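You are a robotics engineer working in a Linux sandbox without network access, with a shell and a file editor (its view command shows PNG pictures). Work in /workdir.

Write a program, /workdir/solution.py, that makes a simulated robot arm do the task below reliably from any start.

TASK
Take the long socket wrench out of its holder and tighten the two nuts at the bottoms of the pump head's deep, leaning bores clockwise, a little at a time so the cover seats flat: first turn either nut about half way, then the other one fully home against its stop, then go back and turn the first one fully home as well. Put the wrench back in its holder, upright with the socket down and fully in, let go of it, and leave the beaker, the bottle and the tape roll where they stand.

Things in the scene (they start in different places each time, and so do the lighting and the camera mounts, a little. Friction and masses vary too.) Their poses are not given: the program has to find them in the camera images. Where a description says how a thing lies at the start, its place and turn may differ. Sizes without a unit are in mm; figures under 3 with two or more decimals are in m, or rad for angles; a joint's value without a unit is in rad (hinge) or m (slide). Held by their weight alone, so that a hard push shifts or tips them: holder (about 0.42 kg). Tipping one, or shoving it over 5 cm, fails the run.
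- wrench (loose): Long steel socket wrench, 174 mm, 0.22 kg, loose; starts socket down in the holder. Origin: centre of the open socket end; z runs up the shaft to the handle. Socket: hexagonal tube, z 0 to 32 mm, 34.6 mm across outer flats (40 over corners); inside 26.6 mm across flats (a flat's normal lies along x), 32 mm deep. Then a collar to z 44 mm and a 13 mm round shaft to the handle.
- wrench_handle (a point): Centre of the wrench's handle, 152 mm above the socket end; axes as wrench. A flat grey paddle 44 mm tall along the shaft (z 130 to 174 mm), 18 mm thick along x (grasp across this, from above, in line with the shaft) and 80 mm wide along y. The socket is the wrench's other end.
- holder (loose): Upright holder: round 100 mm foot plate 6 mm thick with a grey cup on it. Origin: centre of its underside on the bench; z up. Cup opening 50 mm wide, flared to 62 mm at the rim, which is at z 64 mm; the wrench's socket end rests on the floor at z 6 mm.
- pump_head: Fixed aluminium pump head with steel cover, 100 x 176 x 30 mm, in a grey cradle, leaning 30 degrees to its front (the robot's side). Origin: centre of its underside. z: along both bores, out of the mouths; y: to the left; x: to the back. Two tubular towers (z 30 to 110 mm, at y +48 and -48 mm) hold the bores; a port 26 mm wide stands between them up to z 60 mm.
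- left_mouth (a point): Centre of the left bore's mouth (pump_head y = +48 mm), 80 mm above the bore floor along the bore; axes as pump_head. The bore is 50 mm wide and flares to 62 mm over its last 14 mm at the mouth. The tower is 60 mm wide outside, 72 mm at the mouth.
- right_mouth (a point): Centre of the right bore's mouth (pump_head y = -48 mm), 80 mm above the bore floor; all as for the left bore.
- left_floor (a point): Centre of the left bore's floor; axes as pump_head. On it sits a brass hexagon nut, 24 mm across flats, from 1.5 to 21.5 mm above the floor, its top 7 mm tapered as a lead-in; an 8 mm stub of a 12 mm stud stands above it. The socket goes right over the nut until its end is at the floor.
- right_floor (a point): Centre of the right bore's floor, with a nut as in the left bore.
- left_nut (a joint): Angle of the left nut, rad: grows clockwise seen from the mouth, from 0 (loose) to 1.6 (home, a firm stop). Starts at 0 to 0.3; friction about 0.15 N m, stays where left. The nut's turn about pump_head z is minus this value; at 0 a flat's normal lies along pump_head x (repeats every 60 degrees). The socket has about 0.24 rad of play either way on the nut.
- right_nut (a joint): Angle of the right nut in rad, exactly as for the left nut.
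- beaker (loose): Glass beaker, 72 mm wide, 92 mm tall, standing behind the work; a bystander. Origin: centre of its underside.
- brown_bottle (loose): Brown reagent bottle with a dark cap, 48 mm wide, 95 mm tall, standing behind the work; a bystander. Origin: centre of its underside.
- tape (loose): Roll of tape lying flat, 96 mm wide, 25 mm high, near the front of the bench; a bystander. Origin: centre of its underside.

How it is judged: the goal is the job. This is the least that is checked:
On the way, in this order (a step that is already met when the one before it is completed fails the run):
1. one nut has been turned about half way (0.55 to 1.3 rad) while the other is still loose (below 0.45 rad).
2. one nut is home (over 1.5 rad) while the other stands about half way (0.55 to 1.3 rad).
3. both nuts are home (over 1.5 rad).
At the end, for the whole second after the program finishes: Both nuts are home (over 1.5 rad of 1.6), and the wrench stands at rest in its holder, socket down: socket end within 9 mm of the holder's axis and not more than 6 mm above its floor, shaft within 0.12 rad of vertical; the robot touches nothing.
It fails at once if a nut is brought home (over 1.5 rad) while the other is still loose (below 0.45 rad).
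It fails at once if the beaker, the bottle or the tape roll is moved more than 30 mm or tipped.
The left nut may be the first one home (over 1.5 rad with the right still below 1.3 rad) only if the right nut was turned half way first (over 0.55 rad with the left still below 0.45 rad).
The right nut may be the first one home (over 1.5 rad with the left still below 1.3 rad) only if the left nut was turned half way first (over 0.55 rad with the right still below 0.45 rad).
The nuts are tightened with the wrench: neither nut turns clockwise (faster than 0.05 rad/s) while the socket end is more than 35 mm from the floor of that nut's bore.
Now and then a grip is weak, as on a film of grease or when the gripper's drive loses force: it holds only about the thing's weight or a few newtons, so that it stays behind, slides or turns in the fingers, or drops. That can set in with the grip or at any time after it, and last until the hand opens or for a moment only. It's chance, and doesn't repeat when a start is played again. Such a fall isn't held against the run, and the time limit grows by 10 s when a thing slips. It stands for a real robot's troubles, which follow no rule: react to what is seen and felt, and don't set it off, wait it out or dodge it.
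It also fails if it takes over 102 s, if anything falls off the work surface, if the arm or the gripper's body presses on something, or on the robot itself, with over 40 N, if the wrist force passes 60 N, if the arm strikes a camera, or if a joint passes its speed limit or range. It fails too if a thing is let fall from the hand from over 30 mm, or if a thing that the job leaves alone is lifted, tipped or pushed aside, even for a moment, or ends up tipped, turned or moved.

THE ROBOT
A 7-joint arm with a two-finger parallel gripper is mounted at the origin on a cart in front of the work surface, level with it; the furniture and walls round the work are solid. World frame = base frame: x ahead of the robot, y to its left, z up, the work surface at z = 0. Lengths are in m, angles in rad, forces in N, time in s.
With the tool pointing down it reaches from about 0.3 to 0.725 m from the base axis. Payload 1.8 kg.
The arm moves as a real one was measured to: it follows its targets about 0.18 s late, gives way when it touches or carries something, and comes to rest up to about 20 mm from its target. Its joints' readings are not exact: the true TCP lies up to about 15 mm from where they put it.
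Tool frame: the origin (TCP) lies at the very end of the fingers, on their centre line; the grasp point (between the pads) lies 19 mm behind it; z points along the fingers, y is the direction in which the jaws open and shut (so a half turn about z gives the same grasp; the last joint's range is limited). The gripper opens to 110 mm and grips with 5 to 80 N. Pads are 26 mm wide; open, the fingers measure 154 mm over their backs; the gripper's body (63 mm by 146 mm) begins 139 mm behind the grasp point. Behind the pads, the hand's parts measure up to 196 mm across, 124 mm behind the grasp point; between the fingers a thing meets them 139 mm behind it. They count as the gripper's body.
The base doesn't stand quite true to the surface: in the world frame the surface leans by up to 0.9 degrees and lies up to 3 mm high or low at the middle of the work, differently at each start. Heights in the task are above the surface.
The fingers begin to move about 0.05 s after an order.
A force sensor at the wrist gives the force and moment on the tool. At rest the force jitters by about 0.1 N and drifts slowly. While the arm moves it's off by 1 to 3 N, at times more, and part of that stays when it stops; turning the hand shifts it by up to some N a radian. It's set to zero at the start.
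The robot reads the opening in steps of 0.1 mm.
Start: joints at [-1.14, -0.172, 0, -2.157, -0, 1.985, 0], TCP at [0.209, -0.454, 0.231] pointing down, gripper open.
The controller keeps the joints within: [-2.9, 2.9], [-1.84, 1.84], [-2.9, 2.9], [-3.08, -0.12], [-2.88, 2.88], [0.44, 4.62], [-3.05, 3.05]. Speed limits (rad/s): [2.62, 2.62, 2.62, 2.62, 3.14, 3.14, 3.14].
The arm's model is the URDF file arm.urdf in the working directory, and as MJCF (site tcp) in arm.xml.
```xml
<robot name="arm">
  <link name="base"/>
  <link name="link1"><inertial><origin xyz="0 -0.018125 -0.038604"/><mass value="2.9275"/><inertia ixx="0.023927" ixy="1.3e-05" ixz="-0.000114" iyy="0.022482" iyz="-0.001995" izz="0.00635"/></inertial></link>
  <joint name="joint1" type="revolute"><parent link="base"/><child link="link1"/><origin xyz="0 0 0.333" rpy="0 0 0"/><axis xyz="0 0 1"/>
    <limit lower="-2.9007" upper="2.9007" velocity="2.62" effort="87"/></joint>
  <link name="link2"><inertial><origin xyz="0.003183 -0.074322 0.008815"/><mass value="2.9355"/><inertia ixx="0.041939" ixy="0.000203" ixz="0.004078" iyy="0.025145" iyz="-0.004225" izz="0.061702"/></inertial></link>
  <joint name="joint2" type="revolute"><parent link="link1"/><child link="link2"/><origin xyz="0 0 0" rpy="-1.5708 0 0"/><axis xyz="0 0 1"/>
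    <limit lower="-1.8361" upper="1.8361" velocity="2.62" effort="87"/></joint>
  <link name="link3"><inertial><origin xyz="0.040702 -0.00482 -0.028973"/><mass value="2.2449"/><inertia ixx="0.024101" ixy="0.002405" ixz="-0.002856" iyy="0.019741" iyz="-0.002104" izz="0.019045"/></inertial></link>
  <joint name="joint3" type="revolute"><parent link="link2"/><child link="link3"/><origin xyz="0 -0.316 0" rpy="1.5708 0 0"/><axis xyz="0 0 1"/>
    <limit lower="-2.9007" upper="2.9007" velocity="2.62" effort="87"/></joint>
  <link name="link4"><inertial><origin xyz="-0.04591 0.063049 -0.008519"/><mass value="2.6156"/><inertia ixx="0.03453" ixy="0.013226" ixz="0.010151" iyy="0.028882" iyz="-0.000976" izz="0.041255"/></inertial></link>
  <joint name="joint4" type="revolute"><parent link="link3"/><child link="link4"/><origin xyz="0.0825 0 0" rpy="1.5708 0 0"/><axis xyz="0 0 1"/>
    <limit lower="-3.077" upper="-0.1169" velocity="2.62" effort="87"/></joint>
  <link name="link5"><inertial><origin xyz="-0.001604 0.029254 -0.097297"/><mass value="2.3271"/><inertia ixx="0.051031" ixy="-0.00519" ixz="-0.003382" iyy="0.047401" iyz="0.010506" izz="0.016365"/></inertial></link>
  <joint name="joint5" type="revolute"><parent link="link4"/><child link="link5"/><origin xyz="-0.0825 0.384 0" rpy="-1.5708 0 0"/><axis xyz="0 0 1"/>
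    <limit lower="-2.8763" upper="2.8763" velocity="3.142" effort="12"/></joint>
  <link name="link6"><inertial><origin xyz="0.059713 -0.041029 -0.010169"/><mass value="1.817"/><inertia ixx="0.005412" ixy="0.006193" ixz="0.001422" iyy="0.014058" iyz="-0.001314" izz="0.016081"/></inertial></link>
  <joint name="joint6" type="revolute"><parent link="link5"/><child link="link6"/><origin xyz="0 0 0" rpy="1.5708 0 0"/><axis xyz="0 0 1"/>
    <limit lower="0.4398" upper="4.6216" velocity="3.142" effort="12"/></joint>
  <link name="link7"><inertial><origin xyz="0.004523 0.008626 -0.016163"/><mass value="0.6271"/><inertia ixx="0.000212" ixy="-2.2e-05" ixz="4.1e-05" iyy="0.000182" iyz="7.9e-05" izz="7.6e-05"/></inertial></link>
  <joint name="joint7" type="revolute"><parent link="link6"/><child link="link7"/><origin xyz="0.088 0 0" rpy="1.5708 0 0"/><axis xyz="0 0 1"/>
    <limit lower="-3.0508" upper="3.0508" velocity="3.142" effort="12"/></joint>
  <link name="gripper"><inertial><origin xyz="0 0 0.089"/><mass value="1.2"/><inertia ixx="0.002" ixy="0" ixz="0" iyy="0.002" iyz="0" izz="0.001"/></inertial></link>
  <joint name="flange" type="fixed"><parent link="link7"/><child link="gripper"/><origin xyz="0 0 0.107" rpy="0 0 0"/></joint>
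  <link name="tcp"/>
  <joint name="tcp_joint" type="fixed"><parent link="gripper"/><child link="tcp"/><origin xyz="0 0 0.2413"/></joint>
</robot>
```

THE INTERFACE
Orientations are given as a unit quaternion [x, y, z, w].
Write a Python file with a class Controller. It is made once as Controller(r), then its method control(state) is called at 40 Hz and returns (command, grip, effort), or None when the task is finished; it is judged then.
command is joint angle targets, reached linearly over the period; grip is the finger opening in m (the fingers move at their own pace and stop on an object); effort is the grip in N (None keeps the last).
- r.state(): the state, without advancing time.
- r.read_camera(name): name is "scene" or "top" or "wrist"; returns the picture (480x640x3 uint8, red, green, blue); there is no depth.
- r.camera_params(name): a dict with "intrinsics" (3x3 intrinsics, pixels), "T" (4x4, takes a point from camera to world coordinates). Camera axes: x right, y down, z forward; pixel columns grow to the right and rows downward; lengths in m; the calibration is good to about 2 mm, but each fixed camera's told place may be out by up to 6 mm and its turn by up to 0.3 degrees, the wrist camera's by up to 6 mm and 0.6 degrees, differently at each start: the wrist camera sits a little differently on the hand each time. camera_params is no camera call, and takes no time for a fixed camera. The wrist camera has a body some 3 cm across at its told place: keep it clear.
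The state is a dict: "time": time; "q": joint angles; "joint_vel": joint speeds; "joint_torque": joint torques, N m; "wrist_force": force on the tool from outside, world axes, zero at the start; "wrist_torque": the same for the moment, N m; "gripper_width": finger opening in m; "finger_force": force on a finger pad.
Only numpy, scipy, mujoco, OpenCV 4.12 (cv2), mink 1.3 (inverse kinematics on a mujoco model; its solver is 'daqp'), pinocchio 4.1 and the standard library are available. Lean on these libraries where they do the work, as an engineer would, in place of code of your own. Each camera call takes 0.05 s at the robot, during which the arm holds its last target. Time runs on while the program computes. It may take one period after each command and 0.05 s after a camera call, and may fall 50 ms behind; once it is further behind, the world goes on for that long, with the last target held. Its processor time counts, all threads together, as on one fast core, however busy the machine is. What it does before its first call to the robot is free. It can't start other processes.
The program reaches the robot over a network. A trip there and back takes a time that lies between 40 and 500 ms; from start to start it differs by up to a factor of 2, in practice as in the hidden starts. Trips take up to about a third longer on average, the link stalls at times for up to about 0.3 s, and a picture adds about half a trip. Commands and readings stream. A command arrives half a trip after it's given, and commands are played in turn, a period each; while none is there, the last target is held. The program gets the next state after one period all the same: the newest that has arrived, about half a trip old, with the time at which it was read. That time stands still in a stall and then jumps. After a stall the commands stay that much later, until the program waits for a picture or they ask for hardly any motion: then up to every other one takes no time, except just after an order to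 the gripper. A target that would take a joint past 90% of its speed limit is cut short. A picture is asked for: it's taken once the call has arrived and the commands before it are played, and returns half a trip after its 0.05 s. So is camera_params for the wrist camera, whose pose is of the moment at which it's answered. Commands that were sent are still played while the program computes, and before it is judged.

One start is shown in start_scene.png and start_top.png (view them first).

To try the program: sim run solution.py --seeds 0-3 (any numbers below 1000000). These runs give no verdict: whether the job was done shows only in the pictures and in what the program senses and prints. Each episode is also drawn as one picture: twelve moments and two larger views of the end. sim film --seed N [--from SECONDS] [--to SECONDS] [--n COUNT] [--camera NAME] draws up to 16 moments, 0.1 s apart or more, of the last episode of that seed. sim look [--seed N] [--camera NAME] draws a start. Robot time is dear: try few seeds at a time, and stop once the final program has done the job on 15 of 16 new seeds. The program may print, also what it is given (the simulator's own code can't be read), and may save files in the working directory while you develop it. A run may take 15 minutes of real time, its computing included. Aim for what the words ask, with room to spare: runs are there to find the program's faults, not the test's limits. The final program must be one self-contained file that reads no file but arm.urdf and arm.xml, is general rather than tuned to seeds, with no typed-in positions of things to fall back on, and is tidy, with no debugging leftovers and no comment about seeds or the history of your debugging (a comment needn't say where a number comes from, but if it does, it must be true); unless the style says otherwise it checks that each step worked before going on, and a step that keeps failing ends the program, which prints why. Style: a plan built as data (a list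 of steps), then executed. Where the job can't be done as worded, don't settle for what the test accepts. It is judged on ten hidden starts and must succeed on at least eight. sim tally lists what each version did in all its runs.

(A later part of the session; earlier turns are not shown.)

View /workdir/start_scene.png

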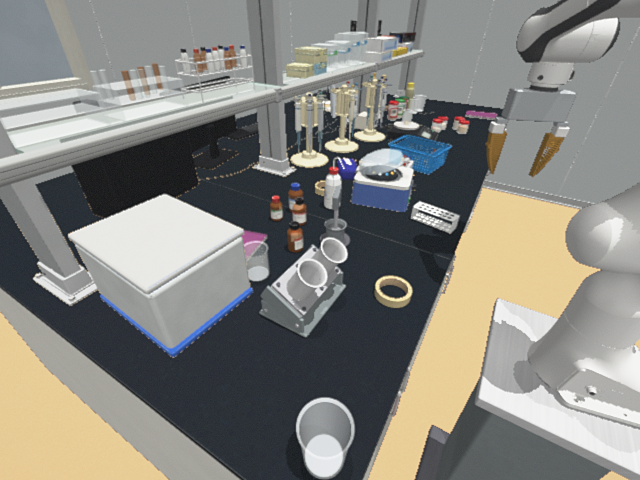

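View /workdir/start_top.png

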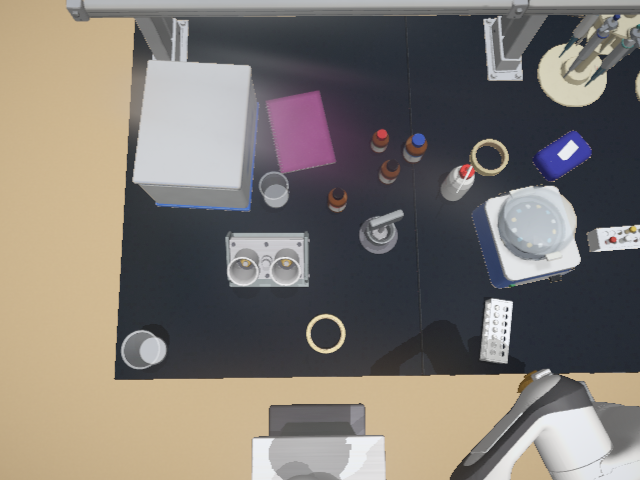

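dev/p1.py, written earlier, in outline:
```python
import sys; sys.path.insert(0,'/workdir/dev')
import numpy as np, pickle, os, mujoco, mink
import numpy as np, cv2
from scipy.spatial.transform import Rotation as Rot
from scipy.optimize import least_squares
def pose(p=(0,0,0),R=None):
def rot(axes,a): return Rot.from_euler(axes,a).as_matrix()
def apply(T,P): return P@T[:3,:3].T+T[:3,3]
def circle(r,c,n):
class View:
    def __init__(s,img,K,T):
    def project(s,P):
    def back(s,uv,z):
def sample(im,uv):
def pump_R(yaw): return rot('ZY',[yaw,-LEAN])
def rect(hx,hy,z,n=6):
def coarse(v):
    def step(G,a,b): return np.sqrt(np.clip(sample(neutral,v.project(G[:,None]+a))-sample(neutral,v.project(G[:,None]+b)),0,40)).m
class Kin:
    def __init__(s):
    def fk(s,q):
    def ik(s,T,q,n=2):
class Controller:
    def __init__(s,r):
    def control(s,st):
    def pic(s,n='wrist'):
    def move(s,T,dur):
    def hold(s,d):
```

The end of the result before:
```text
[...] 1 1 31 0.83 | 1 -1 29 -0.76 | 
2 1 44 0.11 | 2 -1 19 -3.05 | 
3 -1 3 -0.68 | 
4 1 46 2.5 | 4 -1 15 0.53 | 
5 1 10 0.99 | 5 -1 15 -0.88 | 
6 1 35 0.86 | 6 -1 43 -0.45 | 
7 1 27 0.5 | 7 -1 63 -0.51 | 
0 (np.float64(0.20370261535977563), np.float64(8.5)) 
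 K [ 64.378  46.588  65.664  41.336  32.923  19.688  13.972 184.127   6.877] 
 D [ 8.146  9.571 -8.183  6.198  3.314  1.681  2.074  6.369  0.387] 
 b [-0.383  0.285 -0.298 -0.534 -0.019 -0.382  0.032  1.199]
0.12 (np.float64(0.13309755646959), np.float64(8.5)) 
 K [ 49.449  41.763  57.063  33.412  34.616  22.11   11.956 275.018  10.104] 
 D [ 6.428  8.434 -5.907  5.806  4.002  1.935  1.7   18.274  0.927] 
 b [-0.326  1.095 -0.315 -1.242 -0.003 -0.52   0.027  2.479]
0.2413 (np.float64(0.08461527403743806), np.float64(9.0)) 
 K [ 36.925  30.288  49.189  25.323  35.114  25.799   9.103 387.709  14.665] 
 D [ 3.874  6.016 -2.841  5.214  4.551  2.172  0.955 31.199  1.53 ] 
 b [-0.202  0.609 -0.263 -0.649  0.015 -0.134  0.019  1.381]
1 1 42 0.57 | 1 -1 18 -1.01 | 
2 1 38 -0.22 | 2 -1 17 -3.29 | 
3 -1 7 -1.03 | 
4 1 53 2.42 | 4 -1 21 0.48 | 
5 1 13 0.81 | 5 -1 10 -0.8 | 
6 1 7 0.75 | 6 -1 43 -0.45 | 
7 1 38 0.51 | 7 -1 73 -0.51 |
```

```bash
cd /workdir; python -c "
import pickle,glob,cv2,numpy as np
R=[];H=[]
for k,f in enumerate(sorted(glob.glob('dev/e1_*'))):
    l,p=pickle.load(open(f,'rb')); I=[x[1][...,::-1] for x in p[2:]]
    R.append(cv2.resize(I[1][80:260,170:470],None,fx=3.2,fy=3.2,interpolation=cv2.INTER_CUBIC))
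    H.append(np.hstack([cv2.resize(I[j][y:y+200,x:x+160],None,fx=3,fy=3,interpolation=cv2.INTER_CUBIC) for j,x,y in([(6,262,130),(7,245,185)] if k==0 else [(6,235,130),(7,245,155)])]))
cv2.imwrite('pics/m.png',np.vstack([np.hstack(R),np.hstack(H)]))
"
```

View /workdir/pics/m.png

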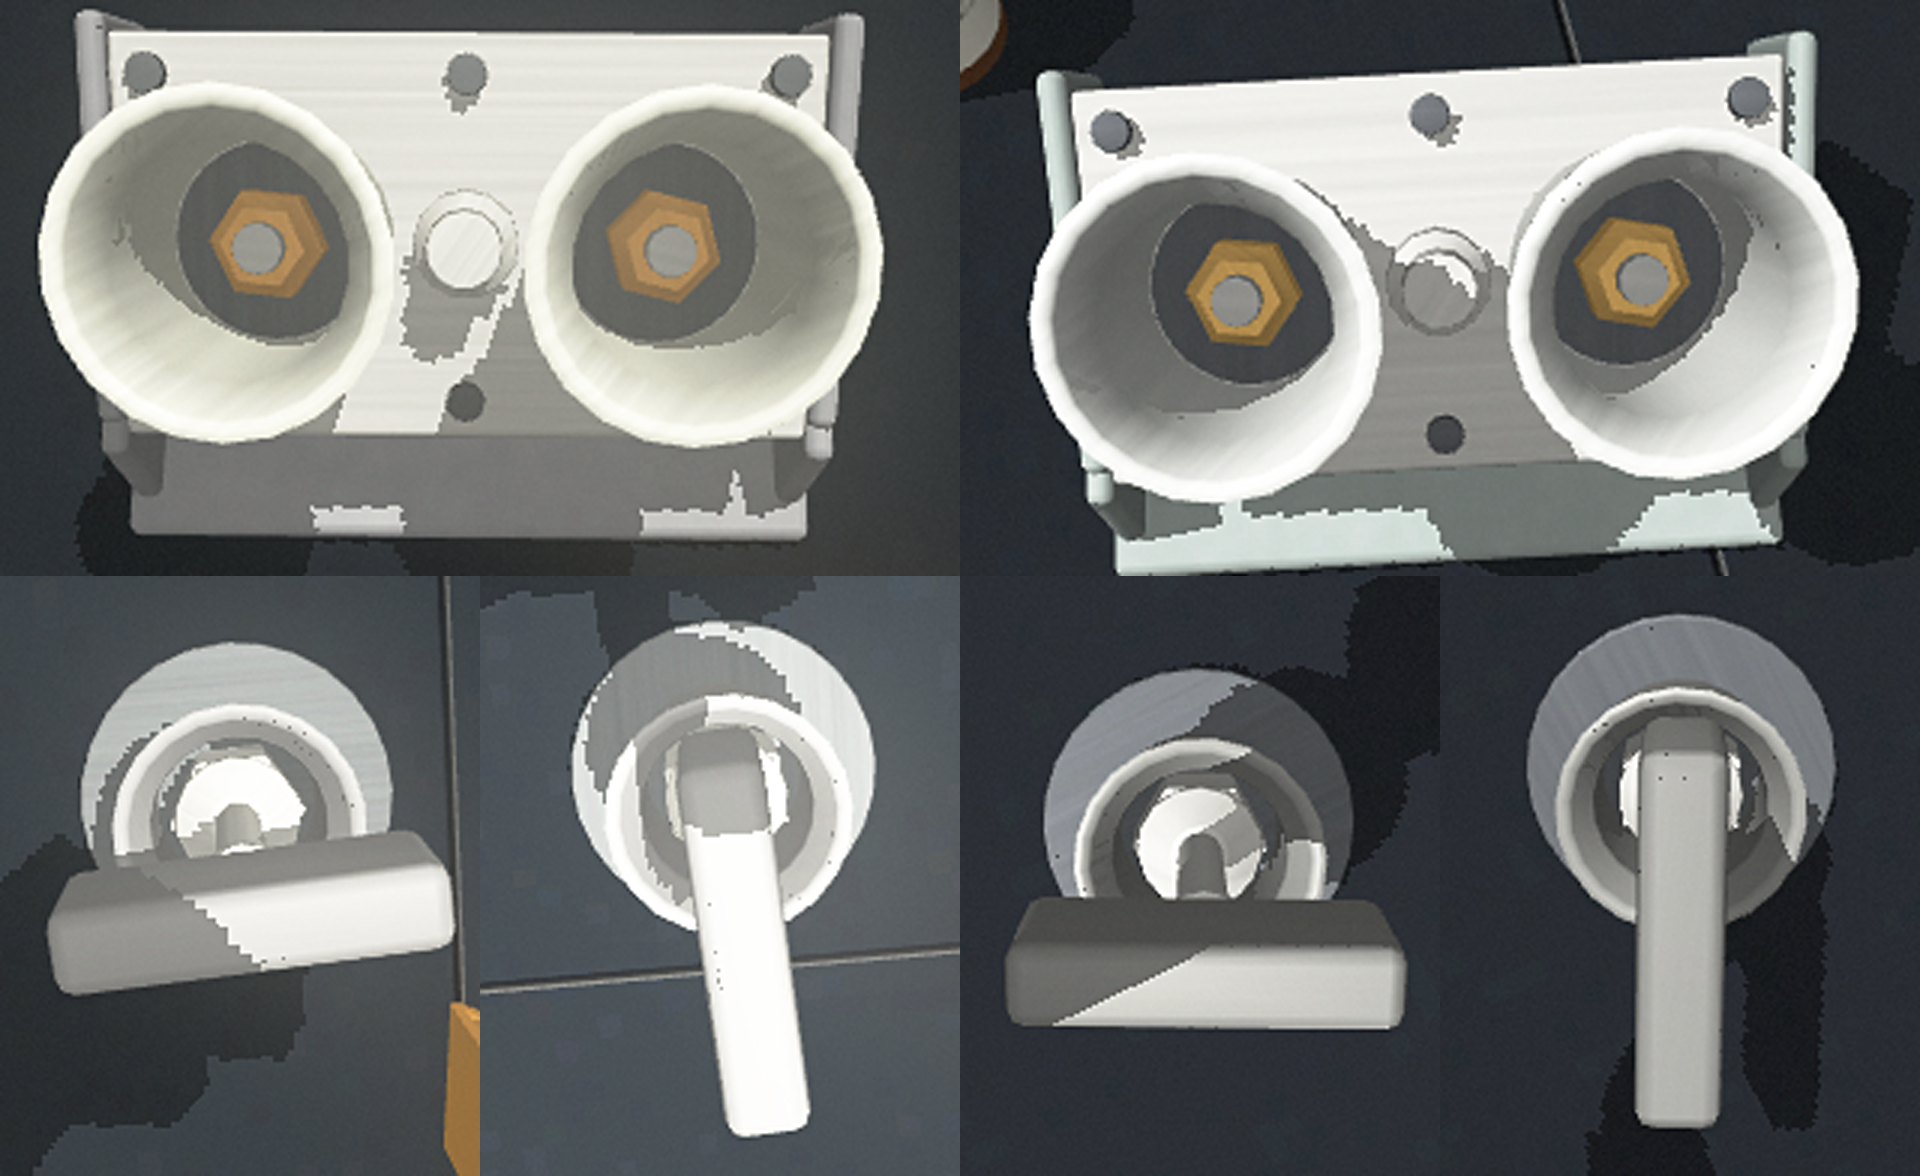

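```bash
cd /workdir; cat > dev/a_vision.py <<'E'
"""Tighten the pump head's two nuts in stages with the socket wrench, then put it back."""
from collections import deque, namedtuple
from itertools import product

import cv2
import mink
import mujoco
import numpy as np
from scipy.optimize import least_squares
from scipy.spatial.transform import Rotation

cv2.setNumThreads(1)

# ---------------------------------------------------------------- the things (m, rad)
LEAN = np.radians(30)
BORE_Y = {"left": 0.048, "right": -0.048}
BORE_DEPTH = 0.080
MOUTH_HEIGHT = 0.154            # of the mouths above the bench, in the cradle
HEX = np.pi / 3
PLAY = 0.24
HALF, HOME = 0.92, 1.6
CUP_FLOOR, CUP_RIM = 0.006, 0.064
HANDLE_Z = 0.152
WRENCH_WEIGHT = 2.2             # N


class Failure(Exception):
    """A step did not work."""


# ---------------------------------------------------------------- geometry
def pose(position=(0, 0, 0), turn=(0, 0, 0)):
    """The 4x4 transform for a position and a rotation vector."""
    T = np.eye(4)
    T[:3, :3] = cv2.Rodrigues(np.array(turn, float))[0]
    T[:3, 3] = position
    return T


def spin(angle):
    return pose(turn=(0, 0, angle))


def along_z(distance):
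    return pose((0, 0, distance))


def apply(T, points):
    return points @ T[:3, :3].T + T[:3, 3]


def turn_of(T):
    return Rotation.from_matrix(T[:3, :3]).as_rotvec()


def heading(T):
    return np.arctan2(T[1, 0], T[0, 0])


def wrap(angle, period):
    return (angle + period / 2) % period - period / 2


def circle(radius, z, n=32, y=0.0, phase=0.0):
    a = phase + np.arange(n) * 2 * np.pi / n
    return np.c_[radius * np.cos(a), y + radius * np.sin(a), np.full(n, z)]


def rounded_box(half, radius):
    ball = np.array([d for d in product((-1, 0, 1), repeat=3) if any(d)], float)
    ball *= radius / np.linalg.norm(ball, axis=1, keepdims=True)
    return np.array([s * (np.array(half) - radius) + b
                     for s in product((-1, 1), repeat=3) for b in ball if min(s * b) >= 0])


inv = np.linalg.inv
FLIP = pose(turn=(np.pi, 0, 0))     # turns a frame's z to point down its own axis
HANDLE = rounded_box((0.009, 0.040, 0.022), 0.003) + (0, 0, HANDLE_Z)


def leaning(position, yaw):
    """The pump frame: z along the bores, origin midway between their floors."""
    return pose(position, (0, 0, yaw)) @ pose(turn=(0, -LEAN, 0))


# ---------------------------------------------------------------- vision
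# A convex body whose outline shows in one of a picture's layers. sign: +1 if it is the
# brighter side of its outline, -1 if the darker, 0 if it may be either.
Part = namedtuple("Part", "points layer sign")


def pump_parts(pump, angles):
    parts = []
    for y, angle in zip(BORE_Y.values(), angles):
        nut = [circle(0.024 / np.sqrt(3), z, 6, y, HEX / 2 - angle) for z in (0.0015, 0.0145)]
        parts += [Part(apply(pump, np.vstack(nut)), "brass", 1),
                  Part(apply(pump, circle(0.036, BORE_DEPTH - 0.001, y=y)), "light", 1)]
    return parts


def holder_parts(holder):
    foot = np.vstack([circle(0.050, 0), circle(0.050, CUP_FLOOR)])
    return [Part(apply(holder, foot), "light", 1),
            Part(apply(holder, circle(0.035, CUP_RIM)), "light", 1)]


def handle_parts(wrench):
    return [Part(apply(wrench, HANDLE), "light", 0)]


def sample(layer, pixels):
    """Interpolated values of a layer at pixels of shape (rows, columns, 2)."""
    return cv2.remap(layer, pixels.astype(np.float32), None, cv2.INTER_LINEAR,
                     borderMode=cv2.BORDER_REPLICATE)


class View:
    """A picture with its camera's intrinsics and pose."""

    def __init__(self, image, intrinsics, camera):
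        self.image, self.intrinsics, self.camera = image, intrinsics, camera
        r, g, b = cv2.split(cv2.GaussianBlur(image.astype(np.float32), (0, 0), 0.6))
        self.layers = {"light": np.sqrt(r + g) / 10, "brass": (r - b) / 150}
        self.fingers = cv2.dilate(np.float32((r > 1.5 * b + 8) & (g > b)), np.ones((3, 3)))

    def project(self, points, camera=None):
        camera = self.camera if camera is None else camera
        local = (points - camera[:3, 3]) @ camera[:3, :3]
        return local[..., :2] / local[..., 2:] * self.intrinsics[0, 0] + self.intrinsics[:2, 2]

    def outline(self, part, camera=None, spacing=3.0):
        """Samples of a part's outline: weights over its points, and outward pixel normals."""
        pixels = self.project(part.points, camera)
        start = cv2.convexHull(pixels.astype(np.float32), returnPoints=False)[:, 0]
        end = np.roll(start, -1)
        side = pixels[end] - pixels[start]
        length = np.linalg.norm(side, axis=1) + 1e-9
        passed = np.cumsum(length)
        at = np.linspace(0, passed[-1], int(np.clip(passed[-1] / spacing, 36, 120)), False)
        k = np.searchsorted(passed, at, side="right")
        left = ((passed[k] - at) / length[k])[:, None]
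        corner = np.eye(len(pixels))
        weights = left * corner[start[k]] + (1 - left) * corner[end[k]]
        return weights, side[k, ::-1] * (1, -1) / length[k, None]

    def contrast(self, part, pixels, normals, gap):
        layer = self.layers[part.layer]
        step = sample(layer, pixels - gap * normals) - sample(layer, pixels + gap * normals)
        return step * part.sign if part.sign else abs(step)

    def score(self, parts, shifts, gap=2.0):
        """How well the parts' outlines match the picture (0 to 1) after each shift in space."""
        total = 0
        for part in parts:
            weights, normals = self.outline(part, spacing=6.0)
            pixels = self.project(weights @ part.points + shifts[:, None])
            total += np.clip(self.contrast(part, pixels, normals, gap) / 0.25, 0, 1).mean(1)
        return total / len(parts)

    def edges(self, part, camera, reach):
        """Edges found within reach pixels of a part's outline: weights, normals, pixels."""
        weights, normals = self.outline(part, camera)
        pixels = self.project(weights @ part.points, camera)
        offsets = np.arange(-reach, reach + 0.1, 0.25)
        lines = pixels[:, None] + offsets[:, None] * normals[:, None]
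        strength = self.contrast(part, lines, normals[:, None], 0.75)
        peak = np.zeros(strength.shape, bool)
        peak[:, 1:-1] = ((strength[:, 1:-1] >= strength[:, :-2])
                         & (strength[:, 1:-1] > strength[:, 2:]) & (strength[:, 1:-1] > 0.05))
        best = (peak * np.minimum(strength, 0.3) / (1 + (offsets / reach) ** 2)).argmax(1)
        rows = np.arange(len(best))
        found = peak[rows, best]
        return weights[found], normals[found], lines[rows, best][found], len(found)


def grid(reach, step, frame=np.eye(4)):
    """Shifts over a square in a frame's xy plane."""
    ticks = np.arange(-reach, reach + step / 2, step)
    return np.array([(x, y, 0) for x in ticks for y in ticks]) @ frame[:3, :3].T


def fit(views, model, spread, reaches=(5, 3, 2)):
    """Fit parameters, each about zero with the given spread, to the edges in the views.

    model(x) gives the parts and a correction to the cameras' poses. Returns x and, for each
    part, the share of its outline that then lies on an edge.
    """
    spread = np.array(spread, float)

    def misses(u, found):
        parts, mount = model(u * spread)
        return [((view.project(weights @ parts[i].points, view.camera @ mount) - pixels)
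                 * normals).sum(1) for view, i, weights, normals, pixels, _ in found]

    def residuals(u, found, scale):
        miss = np.concatenate(misses(u, found)) / scale
        return np.r_[np.sign(miss) * np.sqrt(np.log1p(miss ** 2)) * scale, u]

    u = np.zeros(len(spread))
    for reach in reaches:
        parts, mount = model(u * spread)
        found = [(view, i, *view.edges(part, view.camera @ mount, reach))
                 for view in views for i, part in enumerate(parts)]
        u = least_squares(residuals, u, args=(found, reach / 3), max_nfev=6, ftol=1e-3).x
    shares = [np.sum(abs(miss) < 1) / f[-1] for miss, f in zip(misses(u, found), found)]
    return u * spread, np.reshape(shares, (len(views), -1)).mean(0)
E
cat > dev/v3.py <<'E'
import sys; sys.path.insert(0,'dev')
from a_vision import *
import pickle,glob,time,vis
np.set_printoptions(precision=4,suppress=True,linewidth=150)
def draw(v,parts,cam=None,box=(150,90,490,380),s=2):
    im=cv2.resize(v.image[...,::-1],None,fx=s,fy=s,interpolation=cv2.INTER_CUBIC)
    for p in parts:
        w,n=v.outline(p,cam)
        for u in v.project(w@p.points,cam): cv2.circle(im,tuple(((u+.5)*s-.5).round().astype(int)),1,(0,0,255),-1)
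    return im[box[1]*s:box[3]*s,box[0]*s:box[2]*s]
if __name__=='__main__':
  out=[]
  for f in sorted(glob.glob('dev/e1_*')):
    l,p=pickle.load(open(f,'rb'))
    (_,m,yaw),(_,h,hy,_)=vis.coarse(vis.View(p[0][1],p[0][2]['intrinsics'],p[0][2]['T']))
    V=[View(x[1],x[2]['intrinsics'],x[2]['T']) for x in p[3:]]
    P=leaning(m,yaw)@along_z(-.08); t=time.time()
    G=grid(.035,.002,P)
    sc=[(V[0].score(pump_parts(leaning(m,yaw+d)@along_z(-.08),(.15,.15)),G),d) for d in(-.08,0,.08)]
    s,d=max(sc,key=lambda a:a[0].max()); P=pose(G[s.argmax()])@leaning(m,yaw+d)@along_z(-.08); print(s.max(),d,G[s.argmax()],time.time()-t)
    x,sh=fit(V[:1],lambda x:(pump_parts(P@pose(x[:3],x[3:6]),.15+x[6:8]),np.eye(4)),[.02]*3+[.02,.02,.1,.3,.3],(8,5,3,2)); print(x,sh,time.time()-t)
    P=P@pose(x[:3],x[3:6]); a=.15+x[6:8]
    for vs in (V[:4],[V[0],V[1]],[V[0],V[3]],[V[1],V[3]]):
      x,sh=fit(vs,lambda x:(pump_parts(P@pose(x[:3],x[3:6]),a+x[6:8]),pose(x[8:11],x[11:14])),[.02]*3+[.02,.02,.1,.3,.3]+[.004]*3+[.006]*3,(14,8,5,3,2)); print(x,sh,time.time()-t)
      if len(vs)==4: X=x
    x=X;M=pose(x[8:11],x[11:14]);P=P@pose(x[:3],x[3:6]);a=a+x[6:8]
    print('pump',P[:3,3],(P@along_z(.08))[2,3],np.degrees(np.arccos(P[2,2])),P[2,1],a)
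    for v in V: v.camera=v.camera@M
    row=[draw(v,pump_parts(P,a)) for v in V[:2]]
    G=grid(.035,.002); s=V[5].score(holder_parts(pose(h)),G); H=pose(h+G[s.argmax()]); print('holder',s.max(),G[s.argmax()])
    G=grid(.012,.002); s,hy=max(((V[5].score(handle_parts(H@along_z(.006)@spin(y)),G),y) for y in np.arange(-1.57,1.57,.06)),key=lambda a:a[0].max())
    W=pose(G[s.argmax()])@H@along_z(.006)@spin(hy); print('handle',s.max(),G[s.argmax()],hy)
    for vs in([V[5]],[V[4]],[V[6]],V[4:7]):
      x,sh=fit(vs,lambda x:(holder_parts(pose(x[:3])@H)+handle_parts(pose([x[3],x[4],x[2]])@W@spin(x[5])),np.eye(4)),[.02]*5+[.2]); print(x,sh)
    row+=[draw(v,holder_parts(pose(x[:3])@H)+handle_parts(pose([x[3],x[4],x[2]])@W@spin(x[5])),box=(240,90,420,380)) for v in V[4:6]]
    out.append(np.hstack(row))
  cv2.imwrite('pics/m.png',np.vstack(out))
E
OMP_NUM_THREADS=1 python dev/v3.py
```

View /workdir/pics/m.png

```text
0.7154889 0 [ 0.0122 -0.0017  0.0065] 0.024915456771850586
[-0.0001  0.0006  0.0066 -0.0154 -0.0088  0.0009 -0.0499  0.0885] [1.     0.7373 1.     0.6723] 0.05484461784362793
[ 0.0032 -0.0049 -0.0006 -0.0025  0.0023 -0.0206 -0.0003  0.0027  0.0041 -0.0044 -0.0006 -0.0032 -0.0021  0.0211] [0.8889 0.6968 0.875  0.7792] 0.16171646118164062
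[ 0.0039 -0.0037 -0.     -0.0011  0.0027  0.0009  0.0011  0.001   0.0032 -0.0045 -0.0011 -0.0022  0.0016  0.0002] [1.     0.5903 0.7639 0.8097] 0.24957275390625
[ 0.0029 -0.0039 -0.0001 -0.0049  0.0026  0.0006 -0.0037  0.004   0.0028 -0.0034 -0.0009 -0.0018  0.0027  0.0001] [0.7778 0.8669 1.     0.6032] 0.32069993019104004
[ 0.0034 -0.0043  0.0001 -0.0028  0.0031  0.0009  0.0038 -0.0037  0.0024 -0.0044 -0.0011 -0.0035  0.0025  0.0002] [0.7778 0.703  0.7639 0.7231] 0.40828633308410645
pump [0.5235 0.1832 0.0981] 0.16711664959593836 30.383608669995834 -0.005523288488035084 [0.0998 0.2412]
holder 0.6020833 [ 0.013 -0.023  0.   ]
handle 0.8972514 [0.    0.004 0.   ] 0.05000000000000138
[ 0.0001 -0.001   0.002   0.0003 -0.0008 -0.0082] [0.6204 0.3023 0.8991]
[ 0.0008 -0.0003  0.0046  0.0005 -0.0013 -0.0014] [0.8807 0.5341 0.945 ]
[ 0.0007 -0.0021  0.003   0.0007 -0.0015 -0.0016] [0.75   0.3494 0.8962]
[ 0.0007 -0.0005  0.0036  0.0006 -0.0009 -0.002 ] [0.6377 0.3831 0.9044]
0.69519514 0 [ 0.0008 -0.0093  0.0015] 0.025018930435180664
[ 0.0004  0.0001  0.0053  0.0052 -0.0159  0.0372 -0.0236  0.043 ] [1.     0.5517 1.     0.681 ] 0.05090928077697754
[ 0.0046  0.0017 -0.0025  0.0043  0.0029 -0.0168  0.0027  0.0004  0.0001 -0.0068  0.0009 -0.005  -0.0082  0.0153] [0.8889 0.5453 0.8194 0.6907] 0.16644597053527832
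[ 0.0051  0.0024 -0.0002  0.0068  0.0025 -0.0026 -0.0015 -0.0101 -0.0016 -0.0055 -0.0014 -0.0017 -0.0023 -0.0001] [1.     0.3716 0.75   0.7887] 0.25525808334350586
[ 0.0042  0.0023  0.0002  0.0028  0.0049  0.0016  0.0037  0.0101 -0.0009 -0.0049 -0.0013 -0.0025 -0.0042 -0.0011] [0.8056 0.6935 1.     0.5216] 0.33259010314941406
[ 0.0045  0.0019  0.0003  0.0023  0.0064  0.0003  0.0001  0.0028 -0.0012 -0.0051 -0.0012 -0.0021 -0.0047 -0.0009] [0.8056 0.5093 0.7639 0.5845] 0.4247171878814697
pump [ 0.6151 -0.1979  0.0911] 0.15988894355256933 30.741524090049026 -0.002133467291916571 [0.129  0.1934]
holder 0.65180314 [ 0.009 -0.009  0.   ]
handle 0.9356804 [-0.004  0.     0.   ] -0.4899999999999991
[ 0.0001  0.0002  0.0028  0.0005 -0.0001 -0.0079] [0.6636 0.5465 0.9091]
[ 0.0015  0.0007  0.0009  0.0001  0.0006 -0.0069] [0.8113 0.3294 0.8019]
[ 0.0004 -0.0005  0.0021 -0.      0.0005 -0.009 ] [0.7664 0.4941 0.8785]
[ 0.0004  0.0001  0.0016  0.      0.0002 -0.0085] [0.6308 0.4181 0.8532]
```

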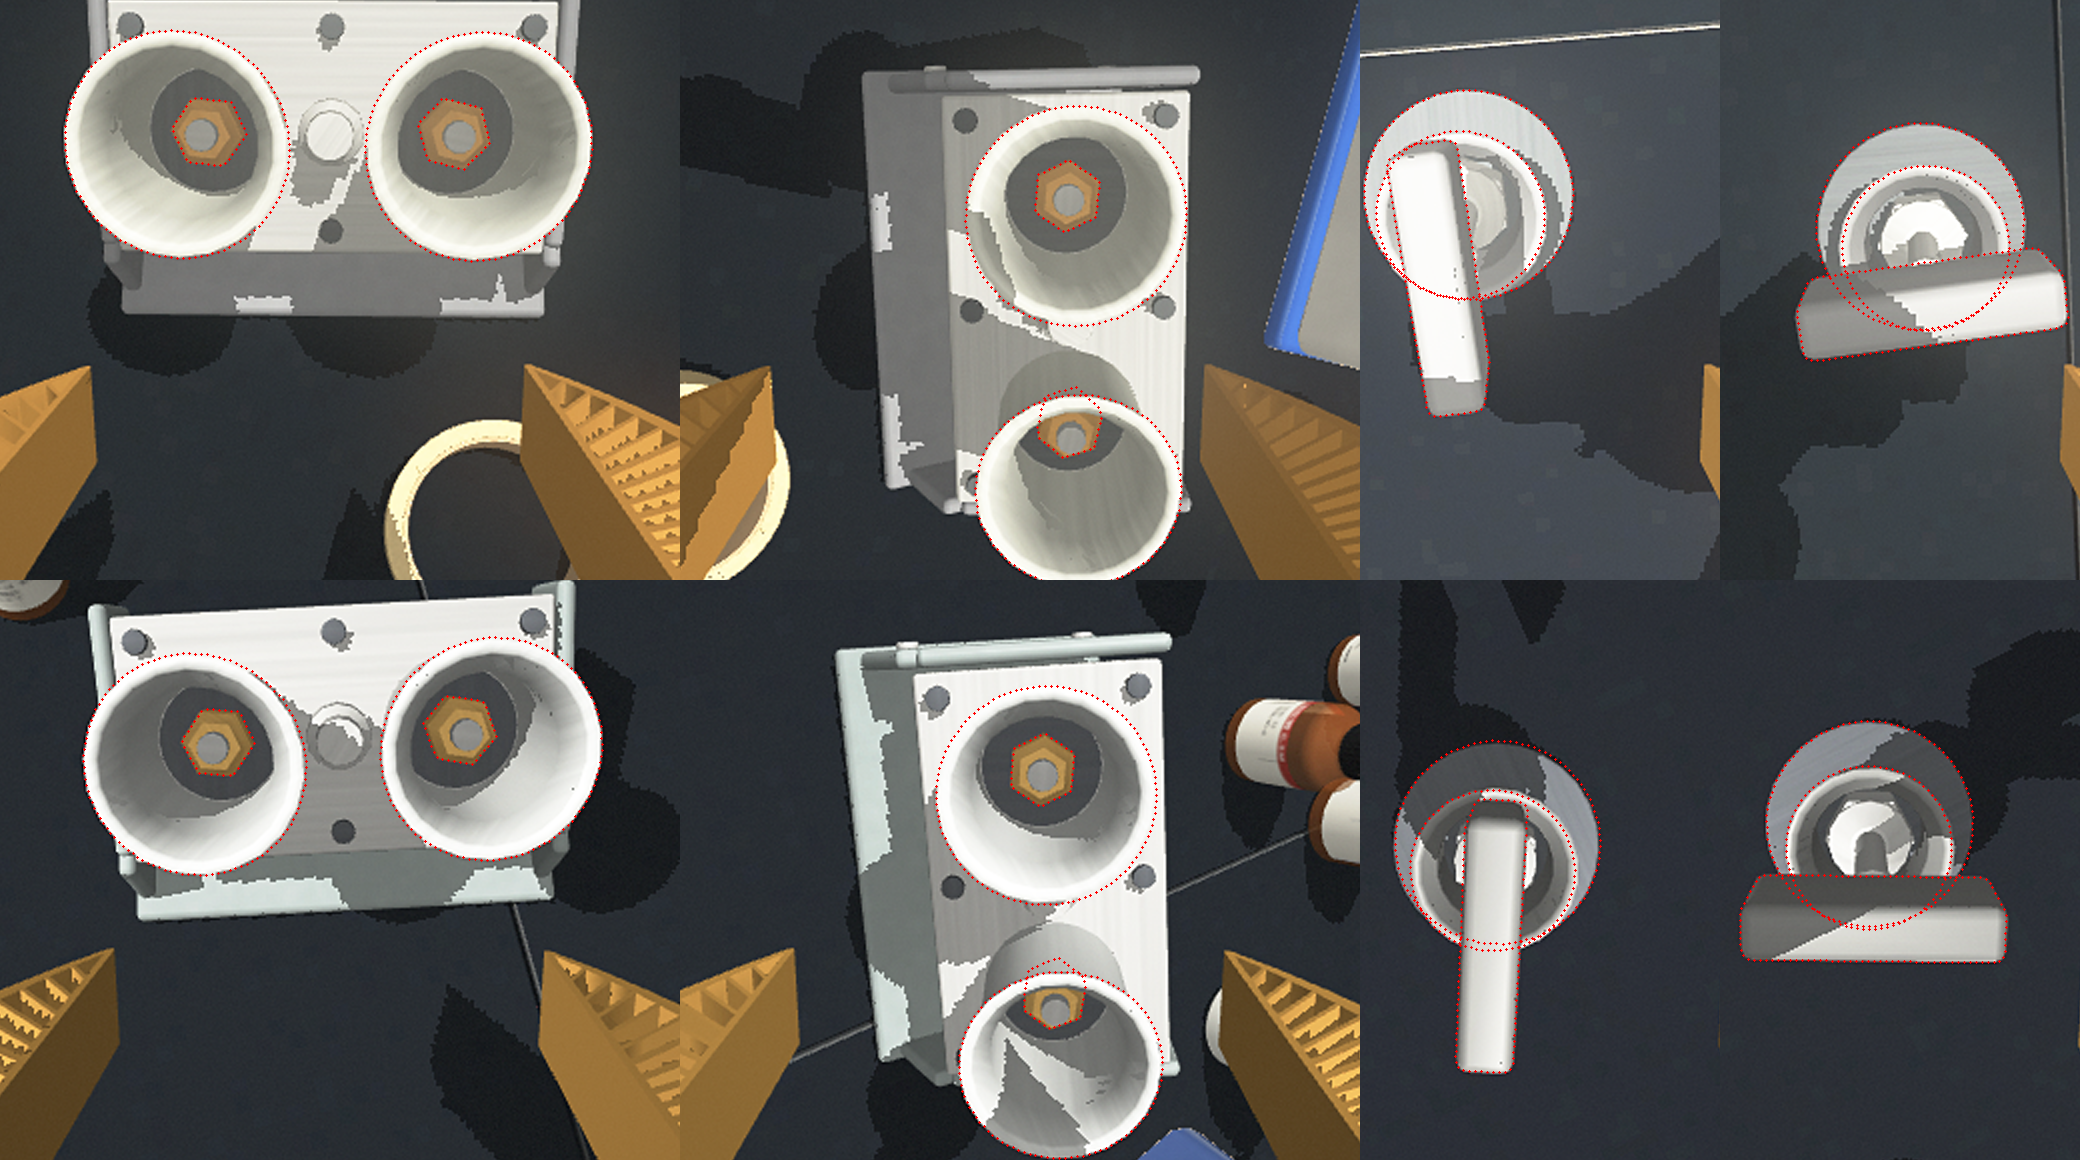

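```bash
cd /workdir; cat > dev/v4.py <<'E'
import sys; sys.path.insert(0,'dev')
from v3 import *
for f in sorted(glob.glob('dev/e1_*')):
    l,p=pickle.load(open(f,'rb'))
    (_,m,yaw),(_,h,hy,_)=vis.coarse(vis.View(p[0][1],p[0][2]['intrinsics'],p[0][2]['T']))
    V=[View(x[1],x[2]['intrinsics'],x[2]['T']) for x in p[3:]]
    P=leaning(m,yaw)@along_z(-.08); G=grid(.035,.002,P); s=V[0].score(pump_parts(P,(.15,.15)),G); P=pose(G[s.argmax()])@P
    def mod(x):
        T=P@pose(x[:3],x[3:6]); q=pump_parts(T,.15+x[6:8])
        for i,y in((1,.048),(3,-.048)): q[i]=Part(apply(T,circle(.036+x[14],.08+x[15],y=y)),'light',1)
        return q,pose(x[8:11],x[11:14])
    x,sh=fit(V[1:4],mod,[.02]*3+[.02,.02,.1,.3,.3]+[.004]*3+[.006]*3+[.002,.004],(14,8,5,3,2,2));print(x,sh)
    M=pose(x[8:11],x[11:14])
    for v in V: v.camera=v.camera@M
    G=grid(.035,.002); s=V[5].score(holder_parts(pose(h)),G); H=pose(h+G[s.argmax()])
    def mod(x):
        T=H@pose(x[:3]); q=holder_parts(T); q[1]=Part(apply(T,circle(.035+x[3],.064+x[4])),'light',1); return q,np.eye(4)
    print(fit(V[4:7],mod,[.02]*3+[.002,.004],(5,3,2,2)))
from p1 import Kin
k=Kin()
for x,y,yaw in[(.47,.18,.26),(.45,.1,0),(.44,.12,.3),(.44,.12,-.3),(.47,.13,0),(.6,-.22,.3),(.45,.2,-.3)]:
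    for up in (.05,.15,.17,.2):
        q=k.ik(leaning([x,y,.16],yaw)@along_z(up)@FLIP,np.array([.3,-.5,0,-2.7,0,2.7,0]),30); print(x,y,yaw,up,q.round(2))
E
OMP_NUM_THREADS=1 python dev/v4.py 2>&1 | grep -v WARN
```

```text
[ 0.0032 -0.0036  0.0071 -0.0181 -0.0091  0.0014 -0.0469  0.0773  0.0023 -0.0018 -0.      0.0034  0.0028  0.0005 -0.0006 -0.0003] [0.8519 0.8234 0.8519 0.8616]
(array([-0.0008, -0.0003,  0.0051,  0.0008, -0.0022]), array([0.6853, 0.4819]))
[ 0.0049  0.0022  0.0057  0.008  -0.0177  0.0376 -0.0284  0.0482 -0.0015 -0.0036 -0.0007  0.0018 -0.0039 -0.0006 -0.0006 -0.0002] [0.8519 0.6644 0.7685 0.7854]
(array([-0.0002,  0.0003,  0.0094,  0.0002, -0.0027]), array([0.5216, 0.7574]))
0.47 0.18 0.26 0.05 [ 0.39 -0.64 -0.   -2.88 -0.17  2.75  0.27]
0.47 0.18 0.26 0.15 [ 0.44 -0.96  0.   -2.83 -0.13  2.38  0.25]
0.47 0.18 0.26 0.17 [ 0.45 -1.    0.   -2.8  -0.13  2.31  0.25]
0.47 0.18 0.26 0.2 [ 0.46 -1.06  0.   -2.76 -0.13  2.21  0.25]
0.45 0.1 0 0.05 [ 0.29 -0.81 -0.   -2.97 -0.31  2.64  0.53]
0.45 0.1 0 0.15 [ 0.4  -1.11  0.   -2.88 -0.25  2.24  0.51]
0.45 0.1 0 0.17 [ 0.43 -1.15  0.   -2.85 -0.25  2.17  0.52]
0.45 0.1 0 0.2 [ 0.46 -1.19 -0.   -2.79 -0.26  2.06  0.53]
0.44 0.12 0.3 0.05 [ 0.26 -0.86  0.   -3.01  0.05  2.67 -0.08]
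0.44 0.12 0.3 0.15 [ 0.24 -1.18 -0.   -2.92  0.04  2.26 -0.08]
0.44 0.12 0.3 0.17 [ 0.23 -1.22  0.   -2.89  0.04  2.19 -0.08]
0.44 0.12 0.3 0.2 [ 0.23 -1.27  0.   -2.83  0.04  2.08 -0.09]
0.44 0.12 -0.3 0.05 [ 0.5  -0.7   0.   -2.84 -0.59  2.44  1.2 ]
0.44 0.12 -0.3 0.15 [ 0.69 -0.9   0.   -2.73 -0.5   2.08  1.18]
0.44 0.12 -0.3 0.17 [ 0.73 -0.93  0.   -2.7  -0.49  2.01  1.19]
0.44 0.12 -0.3 0.2 [ 0.79 -0.95  0.   -2.64 -0.49  1.91  1.21]
0.47 0.13 0 0.05 [ 0.35 -0.68 -0.   -2.88 -0.39  2.67  0.65]
0.47 0.13 0 0.15 [ 0.46 -0.97 -0.   -2.82 -0.3   2.3   0.61]
0.47 0.13 0 0.17 [ 0.49 -1.01  0.   -2.79 -0.3   2.22  0.62]
0.47 0.13 0 0.2 [ 0.53 -1.06 -0.   -2.74 -0.3   2.12  0.63]
0.6 -0.22 0.3 0.05 [-0.51 -0.07  0.   -2.28  0.64  2.48 -1.27]
0.6 -0.22 0.3 0.15 [-0.62 -0.26  0.   -2.25  0.54  2.26 -1.21]
0.6 -0.22 0.3 0.17 [-0.64 -0.29 -0.   -2.24  0.53  2.21 -1.21]
0.6 -0.22 0.3 0.2 [-0.68 -0.32  0.   -2.21  0.51  2.13 -1.2 ]
0.45 0.2 -0.3 0.05 [ 0.68 -0.49 -0.   -2.67 -0.65  2.38  1.41]
0.45 0.2 -0.3 0.15 [ 0.85 -0.66  0.   -2.57 -0.55  2.07  1.38]
0.45 0.2 -0.3 0.17 [ 0.88 -0.68 -0.   -2.54 -0.54  2.01  1.38]
0.45 0.2 -0.3 0.2 [ 0.94 -0.7  -0.   -2.49 -0.53  1.92  1.39]
```

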